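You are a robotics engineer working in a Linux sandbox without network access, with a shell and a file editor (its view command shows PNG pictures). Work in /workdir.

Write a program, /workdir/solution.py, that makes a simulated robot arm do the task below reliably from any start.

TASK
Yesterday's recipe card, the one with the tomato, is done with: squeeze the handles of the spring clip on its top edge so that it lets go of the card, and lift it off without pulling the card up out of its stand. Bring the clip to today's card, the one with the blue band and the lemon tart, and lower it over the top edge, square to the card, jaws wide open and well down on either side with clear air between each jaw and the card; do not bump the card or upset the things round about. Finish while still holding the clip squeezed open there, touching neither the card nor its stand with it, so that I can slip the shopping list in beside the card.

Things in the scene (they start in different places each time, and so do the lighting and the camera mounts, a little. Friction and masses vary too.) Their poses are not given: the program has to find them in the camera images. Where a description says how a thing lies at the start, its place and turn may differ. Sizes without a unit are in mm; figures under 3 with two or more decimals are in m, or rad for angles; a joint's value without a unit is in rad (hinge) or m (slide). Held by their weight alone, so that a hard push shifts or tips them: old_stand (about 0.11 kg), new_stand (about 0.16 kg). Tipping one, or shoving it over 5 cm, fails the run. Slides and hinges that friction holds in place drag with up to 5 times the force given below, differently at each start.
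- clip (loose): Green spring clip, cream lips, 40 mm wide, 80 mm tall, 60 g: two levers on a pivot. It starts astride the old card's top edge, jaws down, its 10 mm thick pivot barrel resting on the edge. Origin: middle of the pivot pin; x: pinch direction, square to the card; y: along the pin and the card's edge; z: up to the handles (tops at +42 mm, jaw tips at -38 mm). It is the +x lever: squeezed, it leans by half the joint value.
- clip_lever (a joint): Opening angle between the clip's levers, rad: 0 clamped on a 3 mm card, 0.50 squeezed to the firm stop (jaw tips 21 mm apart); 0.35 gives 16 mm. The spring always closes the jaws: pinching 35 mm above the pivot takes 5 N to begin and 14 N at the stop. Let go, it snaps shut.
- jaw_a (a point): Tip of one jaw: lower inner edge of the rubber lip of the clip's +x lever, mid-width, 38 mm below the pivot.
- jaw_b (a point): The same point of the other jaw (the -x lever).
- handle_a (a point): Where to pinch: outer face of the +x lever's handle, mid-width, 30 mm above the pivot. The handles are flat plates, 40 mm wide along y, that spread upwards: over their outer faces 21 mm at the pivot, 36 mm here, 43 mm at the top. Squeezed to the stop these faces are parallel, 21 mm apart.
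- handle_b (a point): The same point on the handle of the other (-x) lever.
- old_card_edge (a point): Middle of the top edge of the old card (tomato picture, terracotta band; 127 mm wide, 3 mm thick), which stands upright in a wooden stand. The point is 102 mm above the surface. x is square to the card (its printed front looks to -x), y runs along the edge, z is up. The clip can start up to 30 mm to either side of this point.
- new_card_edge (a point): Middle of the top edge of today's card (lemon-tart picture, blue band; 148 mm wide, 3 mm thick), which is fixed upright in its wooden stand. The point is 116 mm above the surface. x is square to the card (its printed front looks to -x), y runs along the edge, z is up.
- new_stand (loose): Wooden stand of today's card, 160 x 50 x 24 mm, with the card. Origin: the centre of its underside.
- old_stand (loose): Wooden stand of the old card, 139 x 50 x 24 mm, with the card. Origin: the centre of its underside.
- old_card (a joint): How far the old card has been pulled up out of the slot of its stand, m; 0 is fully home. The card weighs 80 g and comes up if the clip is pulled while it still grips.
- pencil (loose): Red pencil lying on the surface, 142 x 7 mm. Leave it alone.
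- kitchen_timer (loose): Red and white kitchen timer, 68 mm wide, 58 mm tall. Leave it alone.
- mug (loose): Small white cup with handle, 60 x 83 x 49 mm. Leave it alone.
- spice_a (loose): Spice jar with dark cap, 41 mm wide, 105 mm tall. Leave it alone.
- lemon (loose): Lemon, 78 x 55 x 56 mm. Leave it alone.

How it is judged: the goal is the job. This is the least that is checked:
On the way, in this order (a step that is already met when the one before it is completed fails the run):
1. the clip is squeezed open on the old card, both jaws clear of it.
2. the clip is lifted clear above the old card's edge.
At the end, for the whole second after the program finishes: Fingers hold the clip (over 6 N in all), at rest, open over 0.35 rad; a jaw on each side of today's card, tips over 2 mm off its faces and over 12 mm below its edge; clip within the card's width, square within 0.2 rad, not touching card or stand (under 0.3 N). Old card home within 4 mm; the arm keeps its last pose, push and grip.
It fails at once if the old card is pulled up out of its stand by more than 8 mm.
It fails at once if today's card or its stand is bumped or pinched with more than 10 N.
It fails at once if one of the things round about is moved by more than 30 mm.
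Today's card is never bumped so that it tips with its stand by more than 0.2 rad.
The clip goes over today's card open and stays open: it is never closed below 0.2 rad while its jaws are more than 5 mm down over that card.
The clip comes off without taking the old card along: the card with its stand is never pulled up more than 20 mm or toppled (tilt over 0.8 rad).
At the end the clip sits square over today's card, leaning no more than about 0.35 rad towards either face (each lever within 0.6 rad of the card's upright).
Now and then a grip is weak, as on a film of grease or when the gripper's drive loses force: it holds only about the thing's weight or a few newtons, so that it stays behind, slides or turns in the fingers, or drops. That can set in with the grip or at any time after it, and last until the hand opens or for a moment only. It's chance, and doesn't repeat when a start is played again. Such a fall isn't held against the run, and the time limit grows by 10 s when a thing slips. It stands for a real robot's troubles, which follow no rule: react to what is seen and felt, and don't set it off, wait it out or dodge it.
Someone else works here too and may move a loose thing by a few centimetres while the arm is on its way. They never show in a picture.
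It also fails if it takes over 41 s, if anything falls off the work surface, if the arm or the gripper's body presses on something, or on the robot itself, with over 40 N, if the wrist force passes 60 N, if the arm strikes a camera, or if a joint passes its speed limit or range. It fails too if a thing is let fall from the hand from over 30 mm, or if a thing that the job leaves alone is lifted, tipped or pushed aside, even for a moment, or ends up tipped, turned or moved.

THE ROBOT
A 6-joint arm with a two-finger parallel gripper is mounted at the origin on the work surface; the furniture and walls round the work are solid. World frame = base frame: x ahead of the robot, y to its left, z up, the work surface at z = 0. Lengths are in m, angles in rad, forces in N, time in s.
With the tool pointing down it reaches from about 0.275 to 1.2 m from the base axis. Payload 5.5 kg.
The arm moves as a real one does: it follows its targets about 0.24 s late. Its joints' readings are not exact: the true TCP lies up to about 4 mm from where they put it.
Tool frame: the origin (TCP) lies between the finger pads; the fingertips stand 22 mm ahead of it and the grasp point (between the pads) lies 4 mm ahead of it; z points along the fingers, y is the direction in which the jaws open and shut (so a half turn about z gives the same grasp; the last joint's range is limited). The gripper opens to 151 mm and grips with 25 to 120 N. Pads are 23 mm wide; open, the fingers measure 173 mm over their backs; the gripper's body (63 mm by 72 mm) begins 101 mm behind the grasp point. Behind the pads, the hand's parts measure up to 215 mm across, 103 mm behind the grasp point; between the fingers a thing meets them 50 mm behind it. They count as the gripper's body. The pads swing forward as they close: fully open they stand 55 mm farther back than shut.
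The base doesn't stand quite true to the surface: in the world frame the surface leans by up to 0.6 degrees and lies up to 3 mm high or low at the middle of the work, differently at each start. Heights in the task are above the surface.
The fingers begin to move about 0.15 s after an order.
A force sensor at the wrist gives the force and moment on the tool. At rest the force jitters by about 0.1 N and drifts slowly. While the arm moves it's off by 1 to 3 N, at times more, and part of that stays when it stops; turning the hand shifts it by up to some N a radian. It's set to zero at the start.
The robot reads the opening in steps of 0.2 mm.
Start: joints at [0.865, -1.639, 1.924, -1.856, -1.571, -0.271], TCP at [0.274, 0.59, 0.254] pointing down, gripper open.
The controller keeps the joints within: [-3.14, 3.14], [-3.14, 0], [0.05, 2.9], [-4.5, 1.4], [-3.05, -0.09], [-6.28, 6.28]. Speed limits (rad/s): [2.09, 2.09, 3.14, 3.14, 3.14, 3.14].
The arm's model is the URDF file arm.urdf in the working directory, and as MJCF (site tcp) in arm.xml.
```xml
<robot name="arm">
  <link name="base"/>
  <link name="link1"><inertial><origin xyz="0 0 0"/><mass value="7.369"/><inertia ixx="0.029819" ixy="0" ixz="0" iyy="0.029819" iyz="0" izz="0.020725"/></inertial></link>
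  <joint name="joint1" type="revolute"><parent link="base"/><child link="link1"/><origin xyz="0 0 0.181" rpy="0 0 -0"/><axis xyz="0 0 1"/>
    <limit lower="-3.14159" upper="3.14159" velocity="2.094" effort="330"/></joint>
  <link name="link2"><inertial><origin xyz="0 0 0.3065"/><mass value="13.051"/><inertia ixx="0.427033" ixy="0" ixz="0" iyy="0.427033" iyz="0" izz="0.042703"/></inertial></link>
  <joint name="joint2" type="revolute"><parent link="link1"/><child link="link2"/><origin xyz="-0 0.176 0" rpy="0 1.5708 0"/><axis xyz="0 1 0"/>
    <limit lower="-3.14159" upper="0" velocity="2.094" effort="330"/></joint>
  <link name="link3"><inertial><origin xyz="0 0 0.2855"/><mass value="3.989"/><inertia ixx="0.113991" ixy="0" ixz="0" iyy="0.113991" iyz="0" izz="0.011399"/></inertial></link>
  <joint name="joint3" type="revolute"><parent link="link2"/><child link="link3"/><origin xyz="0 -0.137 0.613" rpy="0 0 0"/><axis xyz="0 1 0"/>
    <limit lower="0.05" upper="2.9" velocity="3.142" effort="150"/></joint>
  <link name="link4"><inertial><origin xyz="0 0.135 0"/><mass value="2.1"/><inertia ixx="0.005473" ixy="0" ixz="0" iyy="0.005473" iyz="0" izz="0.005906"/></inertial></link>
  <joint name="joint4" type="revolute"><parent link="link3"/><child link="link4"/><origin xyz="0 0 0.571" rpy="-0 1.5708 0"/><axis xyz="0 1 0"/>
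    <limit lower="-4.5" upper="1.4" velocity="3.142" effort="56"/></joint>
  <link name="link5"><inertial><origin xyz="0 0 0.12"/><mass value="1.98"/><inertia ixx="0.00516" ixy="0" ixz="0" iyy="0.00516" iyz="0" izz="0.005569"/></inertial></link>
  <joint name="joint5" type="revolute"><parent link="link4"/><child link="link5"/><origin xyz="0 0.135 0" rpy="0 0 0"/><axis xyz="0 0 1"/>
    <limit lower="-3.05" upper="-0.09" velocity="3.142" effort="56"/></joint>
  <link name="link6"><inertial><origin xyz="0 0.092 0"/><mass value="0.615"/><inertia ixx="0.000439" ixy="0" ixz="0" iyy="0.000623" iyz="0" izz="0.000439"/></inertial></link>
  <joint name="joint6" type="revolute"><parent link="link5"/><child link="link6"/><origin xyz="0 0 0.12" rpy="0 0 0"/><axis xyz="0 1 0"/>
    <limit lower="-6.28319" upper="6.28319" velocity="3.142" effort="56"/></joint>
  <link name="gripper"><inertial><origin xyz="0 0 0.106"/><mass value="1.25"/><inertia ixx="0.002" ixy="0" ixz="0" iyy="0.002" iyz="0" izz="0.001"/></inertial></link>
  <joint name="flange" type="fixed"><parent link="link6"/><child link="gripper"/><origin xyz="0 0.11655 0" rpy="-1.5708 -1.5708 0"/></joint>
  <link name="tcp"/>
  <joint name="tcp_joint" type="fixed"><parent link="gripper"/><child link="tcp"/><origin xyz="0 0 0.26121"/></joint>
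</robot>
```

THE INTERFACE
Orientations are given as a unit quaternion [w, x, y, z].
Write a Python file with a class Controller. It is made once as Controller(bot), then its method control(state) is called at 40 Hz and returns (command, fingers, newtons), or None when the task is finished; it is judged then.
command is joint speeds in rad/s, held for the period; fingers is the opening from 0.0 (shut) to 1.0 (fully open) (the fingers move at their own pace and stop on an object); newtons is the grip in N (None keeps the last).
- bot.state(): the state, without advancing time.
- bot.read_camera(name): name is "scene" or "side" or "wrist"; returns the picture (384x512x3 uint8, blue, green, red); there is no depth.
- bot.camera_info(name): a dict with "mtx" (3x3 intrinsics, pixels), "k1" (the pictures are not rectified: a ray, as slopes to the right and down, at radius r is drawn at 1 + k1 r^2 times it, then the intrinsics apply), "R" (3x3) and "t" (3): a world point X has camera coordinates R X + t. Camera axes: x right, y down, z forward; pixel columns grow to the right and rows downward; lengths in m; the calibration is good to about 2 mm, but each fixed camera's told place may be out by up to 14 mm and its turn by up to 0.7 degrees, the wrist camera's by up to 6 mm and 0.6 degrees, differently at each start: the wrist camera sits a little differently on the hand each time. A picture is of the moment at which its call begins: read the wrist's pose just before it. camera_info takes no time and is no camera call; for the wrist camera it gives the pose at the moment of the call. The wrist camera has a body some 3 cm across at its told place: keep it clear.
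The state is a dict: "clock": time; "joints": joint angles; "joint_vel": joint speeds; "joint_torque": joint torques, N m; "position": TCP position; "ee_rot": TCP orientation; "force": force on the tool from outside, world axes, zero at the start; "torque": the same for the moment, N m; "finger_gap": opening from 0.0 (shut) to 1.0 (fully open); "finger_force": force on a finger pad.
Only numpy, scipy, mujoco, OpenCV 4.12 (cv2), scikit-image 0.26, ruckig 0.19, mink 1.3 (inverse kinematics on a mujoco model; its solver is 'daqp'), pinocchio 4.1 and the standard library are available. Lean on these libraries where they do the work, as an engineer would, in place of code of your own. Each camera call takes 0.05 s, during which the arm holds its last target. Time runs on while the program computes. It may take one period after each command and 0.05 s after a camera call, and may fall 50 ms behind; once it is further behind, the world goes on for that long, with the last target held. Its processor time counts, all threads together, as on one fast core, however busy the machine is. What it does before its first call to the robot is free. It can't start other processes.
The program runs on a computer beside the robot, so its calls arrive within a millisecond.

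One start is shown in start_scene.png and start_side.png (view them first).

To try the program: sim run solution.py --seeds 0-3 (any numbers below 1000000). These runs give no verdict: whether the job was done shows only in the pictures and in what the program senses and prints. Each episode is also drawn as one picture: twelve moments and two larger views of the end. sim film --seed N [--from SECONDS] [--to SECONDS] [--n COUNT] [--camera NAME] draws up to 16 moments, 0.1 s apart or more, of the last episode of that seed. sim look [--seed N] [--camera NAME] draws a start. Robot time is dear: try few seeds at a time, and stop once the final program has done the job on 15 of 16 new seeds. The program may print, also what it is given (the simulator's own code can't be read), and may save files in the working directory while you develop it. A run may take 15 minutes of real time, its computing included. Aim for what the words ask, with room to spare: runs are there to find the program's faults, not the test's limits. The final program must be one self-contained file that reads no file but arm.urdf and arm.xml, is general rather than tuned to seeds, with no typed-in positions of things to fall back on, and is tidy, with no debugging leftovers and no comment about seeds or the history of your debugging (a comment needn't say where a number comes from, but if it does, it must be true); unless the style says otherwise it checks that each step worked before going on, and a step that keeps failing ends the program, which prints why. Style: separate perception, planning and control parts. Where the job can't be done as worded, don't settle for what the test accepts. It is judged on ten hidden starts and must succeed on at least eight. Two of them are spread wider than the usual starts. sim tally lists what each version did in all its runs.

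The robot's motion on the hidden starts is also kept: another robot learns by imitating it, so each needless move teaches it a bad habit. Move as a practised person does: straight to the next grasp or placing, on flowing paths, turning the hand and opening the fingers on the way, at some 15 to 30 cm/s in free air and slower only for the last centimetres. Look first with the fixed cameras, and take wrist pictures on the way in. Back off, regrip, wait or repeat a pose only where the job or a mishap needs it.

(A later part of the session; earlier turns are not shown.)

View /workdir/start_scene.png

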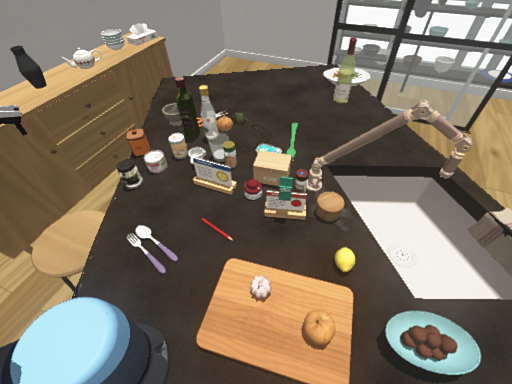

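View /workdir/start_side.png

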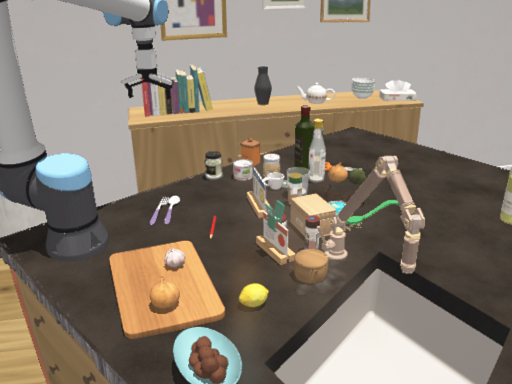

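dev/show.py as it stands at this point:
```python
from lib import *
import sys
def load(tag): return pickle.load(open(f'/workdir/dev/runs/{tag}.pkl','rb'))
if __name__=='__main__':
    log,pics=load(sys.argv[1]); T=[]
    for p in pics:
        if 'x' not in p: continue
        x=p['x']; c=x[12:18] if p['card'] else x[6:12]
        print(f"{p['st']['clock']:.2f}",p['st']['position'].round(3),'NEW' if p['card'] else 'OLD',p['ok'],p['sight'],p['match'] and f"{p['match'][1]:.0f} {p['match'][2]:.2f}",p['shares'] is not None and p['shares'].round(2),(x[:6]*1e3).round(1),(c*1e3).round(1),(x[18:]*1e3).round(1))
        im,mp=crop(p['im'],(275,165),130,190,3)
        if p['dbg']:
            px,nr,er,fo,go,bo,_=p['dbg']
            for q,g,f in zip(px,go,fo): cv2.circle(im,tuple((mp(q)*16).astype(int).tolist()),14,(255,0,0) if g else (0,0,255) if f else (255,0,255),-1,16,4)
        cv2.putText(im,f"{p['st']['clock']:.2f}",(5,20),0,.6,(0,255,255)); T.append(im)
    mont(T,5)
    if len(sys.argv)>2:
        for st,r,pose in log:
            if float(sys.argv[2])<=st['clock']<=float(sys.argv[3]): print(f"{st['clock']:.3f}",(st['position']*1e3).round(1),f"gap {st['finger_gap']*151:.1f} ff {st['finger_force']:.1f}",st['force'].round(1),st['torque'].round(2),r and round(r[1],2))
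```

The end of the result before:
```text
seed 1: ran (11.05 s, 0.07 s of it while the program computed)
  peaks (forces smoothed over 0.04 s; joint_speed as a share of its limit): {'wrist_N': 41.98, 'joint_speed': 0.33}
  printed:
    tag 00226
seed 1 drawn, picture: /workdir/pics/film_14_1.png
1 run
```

```bash
cd /workdir/dev; python show.py 00226 3.5 12 | awk 'NR<30 || NR%2==0'
```

View /workdir/dev/m.png

View /workdir/pics/film_14_1.png

```text
2.83 [ 0.436 -0.012  0.21 ] OLD True 1 38 0.64 [0.75 0.53 0.97] [ 3.6 -1.8  1.3  2.8  2.8  0.3] [ 494.1 -176.5  103.5  412.7   -1.3   -0.3] [12.5  0.   0.   0. ]
3.10 [ 0.454 -0.079  0.212] OLD True 2 67 0.71 [0.84 0.57 0.97] [ 4.  -1.8  1.4  2.8  1.7  2.7] [ 493.2 -176.6  104.   410.5   -0.4   -0.1] [13.8  0.   0.   0. ]
3.38 [ 0.471 -0.138  0.212] OLD True 3 58 0.63 [0.86 0.54 0.97] [ 4.3 -2.   1.4  2.5  0.5  4.7] [ 492.5 -177.   103.9  408.5    1.3    1.1] [14.2  0.   0.   0. ]
3.65 [ 0.483 -0.163  0.209] OLD True 4 55 0.57 [0.83 0.54 0.97] [ 4.4 -2.   1.4  2.3  0.3  4.7] [ 492.3 -177.   103.8  408.9    2.6    1.7] [14.5  0.   0.   0. ]
3.92 [ 0.487 -0.164  0.19 ] OLD True 5 67 0.70 [0.79 0.52 0.97] [ 4.4 -2.   1.4  2.2  0.1  4.5] [ 492.3 -177.1  103.7  408.6    3.     2.2] [14.6  0.   0.   0. ]
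4.20 [ 0.487 -0.164  0.173] OLD True 6 70 0.72 [0.79 0.55 0.97] [ 4.4 -2.   1.4  2.2 -0.   4.4] [ 492.1 -177.1  103.6  408.6    3.4    2.4] [14.7  0.   0.   0. ]
4.47 [ 0.487 -0.164  0.153] OLD True 7 73 0.73 [0.82 0.5  0.97] [ 4.4 -2.1  1.5  2.1 -0.1  4.3] [ 492.2 -177.3  103.5  408.5    3.4    2.6] [14.7  0.   0.   0. ]
5.47 [ 0.488 -0.165  0.144] OLD True 8 32 0.60 [0.8  0.61 0.13] [ 4.1 -2.1  1.5  2.   1.4  5.3] [ 492.5 -177.   103.6  408.7    3.     1.9] [14.6  0.4 34.8 -0.1]
7.55 [0.5   0.099 0.227] NEW True 1 44 0.59 [0.99 0.62 0.13] [ 4.  -2.2  1.5  1.6  1.8  5.2] [507.  257.6 117.  -76.2   1.8  -0.9] [14.6  0.5 35.  -1.2]
7.83 [0.502 0.171 0.228] NEW True 2 60 0.63 [0.96 0.64 0.13] [ 3.9 -2.1  1.5  1.7  2.2  5.5] [507.2 257.6 117.1 -75.8   2.1  -0.7] [14.6  0.5 35.1 -2.4]
8.10 [0.505 0.232 0.229] NEW True 3 55 0.65 [0.91 0.65 0.13] [ 3.8 -2.1  1.5  1.7  2.7  5.8] [507.4 257.9 116.8 -76.7   2.1  -1. ] [14.6  0.5 35.3 -4. ]
8.38 [0.507 0.256 0.221] NEW True 4 48 0.64 [0.91 0.64 0.13] [ 3.8 -2.1  1.4  1.9  2.8  6. ] [507.4 257.5 117.2 -75.8   2.2  -0.7] [14.6  0.4 35.6 -5.7]
8.65 [0.507 0.257 0.201] NEW True 5 45 0.62 [0.87 0.64 0.13] [ 3.8 -2.1  1.4  2.   2.9  6.1] [507.3 257.2 117.2 -76.3   1.9  -0.4] [14.6  0.4 35.8 -7.2]
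8.93 [0.507 0.257 0.183] NEW True 6 46 0.64 [0.86 0.61 0.13] [ 3.7 -2.   1.4  2.   3.1  6.2] [507.3 257.2 117.1 -77.1   1.3  -0.4] [14.6  0.4 35.8 -9. ]
9.20 [0.507 0.257 0.169] NEW True 7 48 0.67 [0.83 0.63 0.13] [ 3.7 -2.   1.4  2.1  3.3  6.4] [507.3 257.2 117.1 -77.2   1.4  -0.2] [ 14.6   0.4  35.9 -10.6]
9.55 [0.507 0.257 0.167] NEW True 8 46 0.65 [0.82 0.63 0.07] [ 3.6 -2.   1.4  2.2  3.4  6.5] [507.3 257.3 117.  -77.3   1.3  -0.2] [ 14.6   0.3  36.  -12.4]
3.500 [ 476.9 -154.8  212.4] gap 69.9 ff 0.0 [ 0.1 -0.2 -0.6] [-0.21 -0.04 -0.  ] 0.46
3.525 [ 477.8 -156.9  212.4] gap 69.9 ff 0.0 [-1.1  0.1 -0.2] [-0.19 -0.01 -0.  ] 0.46
3.550 [ 478.7 -158.8  212.2] gap 69.9 ff 0.0 [ 0.   0.1 -0.2] [-0.19  0.   -0.01] 0.46
3.575 [ 479.7 -160.3  211.9] gap 69.9 ff 0.0 [ 0.  -0.3  0.3] [-0.21 -0.01 -0.01] 0.46
3.600 [ 480.8 -161.5  211.2] gap 69.9 ff 0.0 [ 0.4 -0.5 -0.2] [-0.18 -0.04 -0.  ] 0.46
3.625 [ 481.8 -162.4  210.3] gap 69.9 ff 0.0 [ 0.8 -0.5 -0.3] [-0.17 -0.03  0.01] 0.46
3.650 [ 482.8 -163.   209.1] gap 69.9 ff 0.0 [ 0.5  0.1 -0.3] [-0.13 -0.07 -0.01] 0.46
3.725 [ 485.1 -163.9  204. ] gap 69.9 ff 0.0 [ 1.4  0.9 -0.9] [-0.08 -0.09 -0.02] 0.46
3.750 [ 485.6 -163.9  202.2] gap 69.9 ff 0.0 [ 1.9  0.8 -0.5] [-0.04 -0.07  0.  ] 0.46
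3.775 [ 486.  -163.9  200.4] gap 69.9 ff 0.0 [ 0.8  1.2 -0.3] [-0.02 -0.06  0.  ] 0.46
3.800 [ 486.3 -163.8  198.6] gap 69.9 ff 0.0 [1.3 0.7 0.2] [-0.02 -0.08 -0.01] 0.46
3.825 [ 486.5 -163.8  196.8] gap 69.9 ff 0.0 [ 0.9  0.5 -0.4] [-0.04 -0.08  0.01] 0.46
3.850 [ 486.6 -163.8  194.9] gap 69.9 ff 0.0 [ 1.   0.9 -0.6] [-0.03 -0.07  0.  ] 0.46
3.875 [ 486.7 -163.8  193.1] gap 69.9 ff 0.0 [ 0.   0.9 -0.9] [-0.01 -0.05  0.  ] 0.46
3.925 [ 486.7 -163.7  189.6] gap 69.9 ff 0.0 [-0.3  0.6 -1.1] [ 0.   -0.02 -0.  ] 0.46
4.025 [ 486.6 -163.7  183.6] gap 69.9 ff 0.0 [-0.7  0.9 -0.8] [-0.02 -0.02  0.  ] 0.46
4.075 [ 486.6 -163.7  181. ] gap 69.9 ff 0.0 [0.2 1.2 0.1] [-0.04 -0.02 -0.01] 0.46
4.125 [ 486.7 -163.8  178.1] gap 69.9 ff 0.0 [0.3 0.2 0.6] [-0.03 -0.03 -0.  ] 0.46
4.175 [ 486.7 -163.8  174.5] gap 69.9 ff 0.0 [0.5 0.5 0.4] [-0.03 -0.03  0.  ] 0.46
4.275 [ 486.6 -163.8  166.9] gap 69.9 ff 0.0 [ 1.1  0.8 -0.3] [-0.01 -0.03 -0.02] 0.46
4.325 [ 486.5 -163.7  163.6] gap 69.9 ff 0.0 [ 0.3  0.6 -0.1] [-0.02 -0.02  0.  ] 0.46
4.375 [ 486.5 -163.7  160.5] gap 69.9 ff 0.0 [0.6 0.5 1.1] [-0.04 -0.02  0.01] 0.46
4.425 [ 486.5 -163.8  156.9] gap 69.9 ff 0.0 [ 0.3 -0.4  0.9] [-0.03 -0.03 -0.  ] 0.46
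4.475 [ 486.5 -163.8  153.2] gap 69.9 ff 0.0 [0.3 0.5 0.2] [-0.03 -0.03 -0.01] 0.46
4.575 [ 486.4 -163.7  146.7] gap 69.9 ff 0.0 [1.2 0.5 0.1] [-0.02 -0.02 -0.01] 0.46
4.625 [ 486.3 -163.7  144.3] gap 69.9 ff 0.0 [ 1.   0.4 -0.4] [-0.   -0.01 -0.  ] 0.46
4.675 [ 486.2 -163.7  142.9] gap 69.9 ff 0.0 [ 0.4  0.2 -0.7] [-0.01 -0.02  0.  ] 0.0
4.725 [ 486.3 -163.7  142.3] gap 69.9 ff 0.0 [ 0.3  0.7 -0.2] [-0.01 -0.02  0.01] 0.0
4.775 [ 486.3 -163.8  142. ] gap 69.9 ff 0.0 [0.3 0.8 0.1] [-0.02 -0.03 -0.01] 0.0
4.825 [ 486.3 -163.8  141.9] gap 69.9 ff 0.0 [0.4 0.9 0. ] [-0.02 -0.04 -0.  ] 0.0
4.875 [ 486.3 -163.8  141.9] gap 63.7 ff 0.0 [0.5 0.8 0.1] [-0.03 -0.03 -0.  ] 0.0
4.925 [ 486.3 -163.8  141.9] gap 55.8 ff 0.0 [0.4 0.7 0. ] [-0.02 -0.03 -0.01] 0.0
4.975 [ 486.3 -163.8  141.9] gap 47.6 ff 0.0 [0.4 0.6 0.1] [-0.01 -0.03 -0.01] 0.0
5.025 [ 486.4 -163.8  141.9] gap 40.0 ff 11.4 [-2.3  3.1 20.3] [ 0.73  0.79 -0.  ] 0.0
5.075 [ 487.4 -164.5  143.1] gap 32.1 ff 12.8 [ 0.6  4.4 25.9] [ 1.39 -0.12  0.01] 0.0
5.125 [ 488.  -164.8  143.8] gap 24.2 ff 16.5 [-0.8  4.8 33.4] [1.44 0.86 0.  ] 0.0
5.175 [ 487.9 -165.3  144.4] gap 18.4 ff 48.7 [-10.3   4.6  43.9] [1.7  4.63 0.01] 0.0
5.225 [ 487.8 -165.3  144.5] gap 18.4 ff 48.5 [-10.8   4.8  40.9] [ 1.44  4.68 -0.  ] 0.0
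5.275 [ 487.8 -165.3  144.5] gap 18.4 ff 48.5 [-10.4   4.6  40.6] [1.38 4.61 0.  ] 0.0
5.325 [ 487.8 -165.3  144.5] gap 18.4 ff 48.5 [-10.6   4.5  40.5] [ 1.37  4.6  -0.01] 0.0
5.375 [ 487.7 -165.3  144.5] gap 18.4 ff 48.5 [-10.6   4.5  40.2] [1.38 4.59 0.  ] 0.0
5.425 [ 487.7 -165.3  144.5] gap 18.4 ff 48.5 [-10.5   4.5  40.3] [1.39 4.61 0.  ] 0.0
5.475 [ 487.7 -165.3  144.5] gap 18.4 ff 48.5 [-10.6   4.6  40.3] [ 1.38  4.59 -0.  ] 0.0
5.575 [ 487.7 -165.3  144.5] gap 18.4 ff 48.5 [-10.6   4.5  40.4] [1.39 4.6  0.  ] 0.0
5.625 [ 487.7 -165.3  144.5] gap 18.4 ff 48.3 [-10.2   4.4  38.8] [1.28 4.41 0.  ] 0.0
5.675 [ 487.6 -165.1  144.8] gap 18.2 ff 48.0 [-6.6  2.4 26. ] [0.52 2.98 0.01] 0.0
5.725 [ 487.1 -164.7  145.7] gap 17.9 ff 49.6 [ 0.1 -0.2  0.4] [-0.32  0.06 -0.01] 0.0
5.775 [ 486.5 -164.   147.4] gap 17.9 ff 49.7 [-0.1  1.3 -2.4] [ 0.04  0.04 -0.02] 0.0
5.825 [ 486.2 -163.7  150.8] gap 17.9 ff 49.7 [-0.2  0.8 -2. ] [-0.02 -0.   -0.01] 0.0
5.875 [ 486.2 -163.8  155.6] gap 17.9 ff 49.7 [ 0.1  0.7 -1.3] [-0.03 -0.03  0.  ] 0.0
5.925 [ 486.3 -163.8  161. ] gap 17.9 ff 49.7 [-0.5  1.3 -1.9] [-0.04 -0.02  0.  ] 0.0
5.975 [ 486.4 -163.9  166.8] gap 17.9 ff 49.7 [-1.1  0.2 -1.2] [-0.03 -0.03 -0.01] 0.0
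6.025 [ 486.5 -163.9  172.7] gap 17.9 ff 49.7 [ 0.7  0.3 -0.7] [-0.04 -0.02 -0.  ] 0.0
6.075 [ 486.5 -164.   178.6] gap 17.9 ff 49.7 [ 0.8 -0.3  0.3] [-0.02 -0.02 -0.  ] 0.0
6.125 [ 486.5 -164.   184.6] gap 17.9 ff 49.7 [ 0.4  1.2 -0.8] [-0.02 -0.03  0.01] 0.0
6.175 [ 486.5 -164.   190.6] gap 17.9 ff 49.7 [-0.   0.5 -0.5] [-0.02 -0.03 -0.  ] 0.0
6.225 [ 486.6 -164.   196.6] gap 17.9 ff 49.7 [-0.   1.7 -0.3] [-0.03 -0.02 -0.  ] 0.0
6.275 [ 486.6 -163.9  202.6] gap 17.9 ff 49.7 [ 0.2  0.5 -0.3] [-0.06 -0.03  0.01] 0.0
6.325 [ 486.6 -163.5  208.4] gap 17.9 ff 49.7 [-0.5  0.  -1.2] [-0.1  -0.   -0.01] 0.0
6.375 [ 486.9 -162.7  213.6] gap 17.9 ff 49.7 [-0.7  0.3 -0.4] [-0.15 -0.    0.01] 0.0
6.425 [ 487.2 -160.9  218. ] gap 17.9 ff 49.7 [1.2 0.5 0.4] [-0.2   0.   -0.01] 0.0
6.475 [ 487.7 -157.9  221.3] gap 17.9 ff 49.7 [ 1.  -0.8 -0.8] [-0.21 -0.04 -0.03] 0.0
6.525 [ 488.2 -153.7  223.5] gap 17.9 ff 49.7 [ 0.7 -0.9  0.2] [-0.21 -0.02 -0.01] 0.0
6.575 [ 488.7 -148.1  224.7] gap 17.9 ff 49.7 [-0.6 -0.   0.4] [-0.21 -0.02  0.  ] 0.0
6.625 [ 489.2 -141.2  225.2] gap 17.9 ff 49.7 [ 0.9 -0.7 -0.9] [-0.22 -0.03 -0.01] 0.0
6.675 [ 489.8 -132.9  225.6] gap 17.9 ff 49.7 [-0.6 -1.5 -0.7] [-0.21 -0.01 -0.01] 0.0
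6.725 [ 490.4 -123.3  226. ] gap 17.9 ff 49.7 [-0.2 -2.1  0. ] [-0.21 -0.02 -0.  ] 0.0
6.775 [ 491.  -112.4  226.5] gap 17.9 ff 49.7 [-0.7  0.2 -1.5] [-0.19 -0.01  0.  ] 0.0
6.825 [ 491.8 -100.4  226.8] gap 17.9 ff 49.7 [-0.3  0.1 -2.4] [-0.14 -0.03 -0.  ] 0.0
6.875 [492.4 -87.5 227. ] gap 17.9 ff 49.7 [ 1.5 -0.3 -0.4] [-0.12 -0.03 -0.  ] 0.0
6.925 [493.1 -74.  227.1] gap 17.9 ff 49.7 [-1.6  1.  -0.9] [-0.03 -0.03 -0.02] 0.0
6.975 [493.7 -60.4 227.1] gap 17.9 ff 49.7 [-1.   1.3 -0.2] [-0.04 -0.02 -0.01] 0.0
7.025 [494.3 -46.5 227.2] gap 17.9 ff 49.7 [-0.   0.3 -0.3] [-0.02 -0.03  0.  ] 0.0
7.075 [494.9 -32.7 227.2] gap 17.9 ff 49.7 [0.3 1.  0.9] [-0.02 -0.03 -0.01] 0.0
7.125 [495.4 -18.8 227.2] gap 17.9 ff 49.7 [-0.6  2.2  0.6] [-0.01 -0.02  0.01] 0.0
7.175 [496.   -4.9 227.2] gap 17.9 ff 49.7 [-1.1  1.3 -1.2] [-0.02 -0.03  0.  ] 0.0
7.225 [496.5   9.  227.2] gap 17.9 ff 49.7 [-0.3 -0.7 -2.6] [-0.02 -0.02 -0.01] 0.0
7.275 [497.   22.9 227.2] gap 17.9 ff 49.7 [ 0.7 -1.2 -1.5] [-0.   -0.02 -0.01] 0.0
7.325 [497.5  36.8 227.1] gap 17.9 ff 49.7 [-0.8 -0.9 -0.2] [-0.01 -0.03  0.01] 0.0
7.375 [498.   50.7 227.2] gap 17.9 ff 49.7 [-1.  -0.2 -0.4] [-0.   -0.01 -0.01] 0.0
7.425 [498.6  64.6 227.2] gap 17.9 ff 49.7 [ 0.2  0.2 -0.5] [-0.02 -0.02 -0.  ] 0.0
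7.475 [499.1  78.5 227.2] gap 17.9 ff 49.7 [0.6 0.2 1.4] [-0.01 -0.02  0.01] 0.0
7.525 [499.6  92.3 227.2] gap 17.9 ff 49.7 [-0.8 -0.6 -1.2] [-0.01 -0.01  0.  ] 0.0
7.625 [500.6 119.9 227.3] gap 17.9 ff 49.7 [-1.1  1.3 -1. ] [ 0.25 -0.04 -0.03] 0.0
7.675 [500.9 132.  227.3] gap 17.9 ff 49.7 [ 0.6 -1.3 -0.7] [ 0.06 -0.   -0.01] 0.0
7.725 [501.2 143.9 227.4] gap 17.9 ff 49.7 [ 0.5 -1.7 -0.3] [-0.26  0.01 -0.01] 0.0
7.775 [501.7 157.2 227.7] gap 17.9 ff 49.7 [-0.  -1.3  0.7] [-0.12  0.   -0.  ] 0.0
7.825 [502.4 171.4 228.1] gap 17.9 ff 49.7 [-1.2  2.5  1.7] [ 0.02 -0.04  0.01] 0.0
7.925 [503.4 197.9 228.4] gap 17.9 ff 49.7 [-0.   1.   0.6] [ 0.3  -0.04 -0.01] 0.0
7.975 [503.6 208.6 228.5] gap 17.9 ff 49.7 [0.5 1.5 0.2] [ 0.08 -0.02  0.01] 0.0
8.025 [504.  218.5 228.6] gap 17.9 ff 49.7 [-0.4  2.6  0. ] [0.06 0.   0.01] 0.0
8.075 [504.4 227.8 228.6] gap 17.9 ff 49.7 [-1.2  2.3 -0.1] [ 0.17 -0.01  0.  ] 0.0
8.175 [505.2 242.6 228.5] gap 17.9 ff 49.7 [ 0.2  1.2 -0.3] [ 0.21 -0.04 -0.01] 0.0
8.225 [505.6 247.8 228.1] gap 17.9 ff 49.7 [-0.2  1.8 -0.8] [ 0.17 -0.01 -0.02] 0.0
8.275 [506.1 251.6 227.2] gap 17.9 ff 49.7 [-0.5  1.2  0.9] [ 0.17  0.01 -0.  ] 0.0
8.325 [506.7 254.2 224.8] gap 17.9 ff 49.7 [-0.2  1.6  0.4] [ 0.14 -0.03 -0.02] 0.0
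8.375 [507.1 255.8 221.1] gap 17.9 ff 49.7 [0.3 0.8 1.3] [ 0.1  -0.03 -0.  ] 0.0
8.475 [507.3 257.  212.5] gap 17.9 ff 49.7 [ 0.6  0.7 -1.9] [ 0.03 -0.03  0.01] 0.0
8.525 [507.3 257.2 208.9] gap 17.9 ff 49.7 [-0.1  0.6 -1.4] [0.02 0.01 0.  ] 0.0
8.575 [507.3 257.3 205.7] gap 17.9 ff 49.7 [ 0.7  0.5 -1.2] [-0.02 -0.02  0.  ] 0.0
8.625 [507.3 257.3 202.7] gap 17.9 ff 49.7 [ 0.4  1.1 -0.6] [0.01 0.   0.01] 0.0
8.725 [507.4 257.3 196.5] gap 17.9 ff 49.7 [ 0.4  0.3 -1.2] [-0.01 -0.03 -0.  ] 0.0
8.775 [507.4 257.2 193.4] gap 17.9 ff 49.7 [ 0.4  0.4 -0.9] [-0.   -0.01  0.  ] 0.0
8.825 [507.4 257.2 190.5] gap 17.9 ff 49.7 [ 0.3 -0.5 -0.2] [-0.02  0.01  0.01] 0.0
8.875 [507.5 257.2 187.1] gap 17.9 ff 49.7 [ 0.1 -0.  -0.2] [-0.02 -0.02  0.01] 0.0
8.925 [507.4 257.1 183.4] gap 17.9 ff 49.7 [-0.5  0.6 -1.2] [-0.02 -0.02 -0.  ] 0.0
9.025 [507.3 257.1 176.1] gap 17.9 ff 49.7 [ 0.1 -0.4 -1.6] [-0.01 -0.02  0.  ] 0.0
9.075 [507.3 257.1 173.1] gap 17.9 ff 49.7 [ 0.1 -0.1 -1.2] [-0.01 -0.01 -0.01] 0.0
9.125 [507.2 257.1 170.7] gap 17.9 ff 49.7 [-0.1  0.3 -0.8] [-0.   -0.01  0.01] 0.0
9.175 [507.2 257.1 169.1] gap 17.9 ff 49.7 [ 0.5  0.3 -1.1] [-0.01 -0.01 -0.01] 0.0
9.275 [507.2 257.1 167.8] gap 17.9 ff 49.7 [ 0.1  0.6 -0.8] [-0.01 -0.01  0.  ] 0.0
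9.325 [507.2 257.1 167.6] gap 17.9 ff 49.7 [ 0.   0.6 -0.5] [-0.01 -0.    0.02] 0.0
9.375 [507.2 257.2 167.4] gap 17.9 ff 49.7 [ 0.   0.3 -0.5] [-0.01 -0.02  0.  ] 0.0
9.425 [507.2 257.2 167.4] gap 17.9 ff 49.7 [ 0.1  0.7 -0.7] [ 0.   -0.01  0.  ] 0.0
9.475 [507.2 257.2 167.3] gap 17.9 ff 49.7 [ 0.2  0.5 -0.5] [ 0.02 -0.03  0.01] 0.0
9.525 [507.3 257.2 167.3] gap 17.9 ff 49.7 [ 0.2  0.4 -0.6] [-0.   -0.02 -0.  ] 0.0
```

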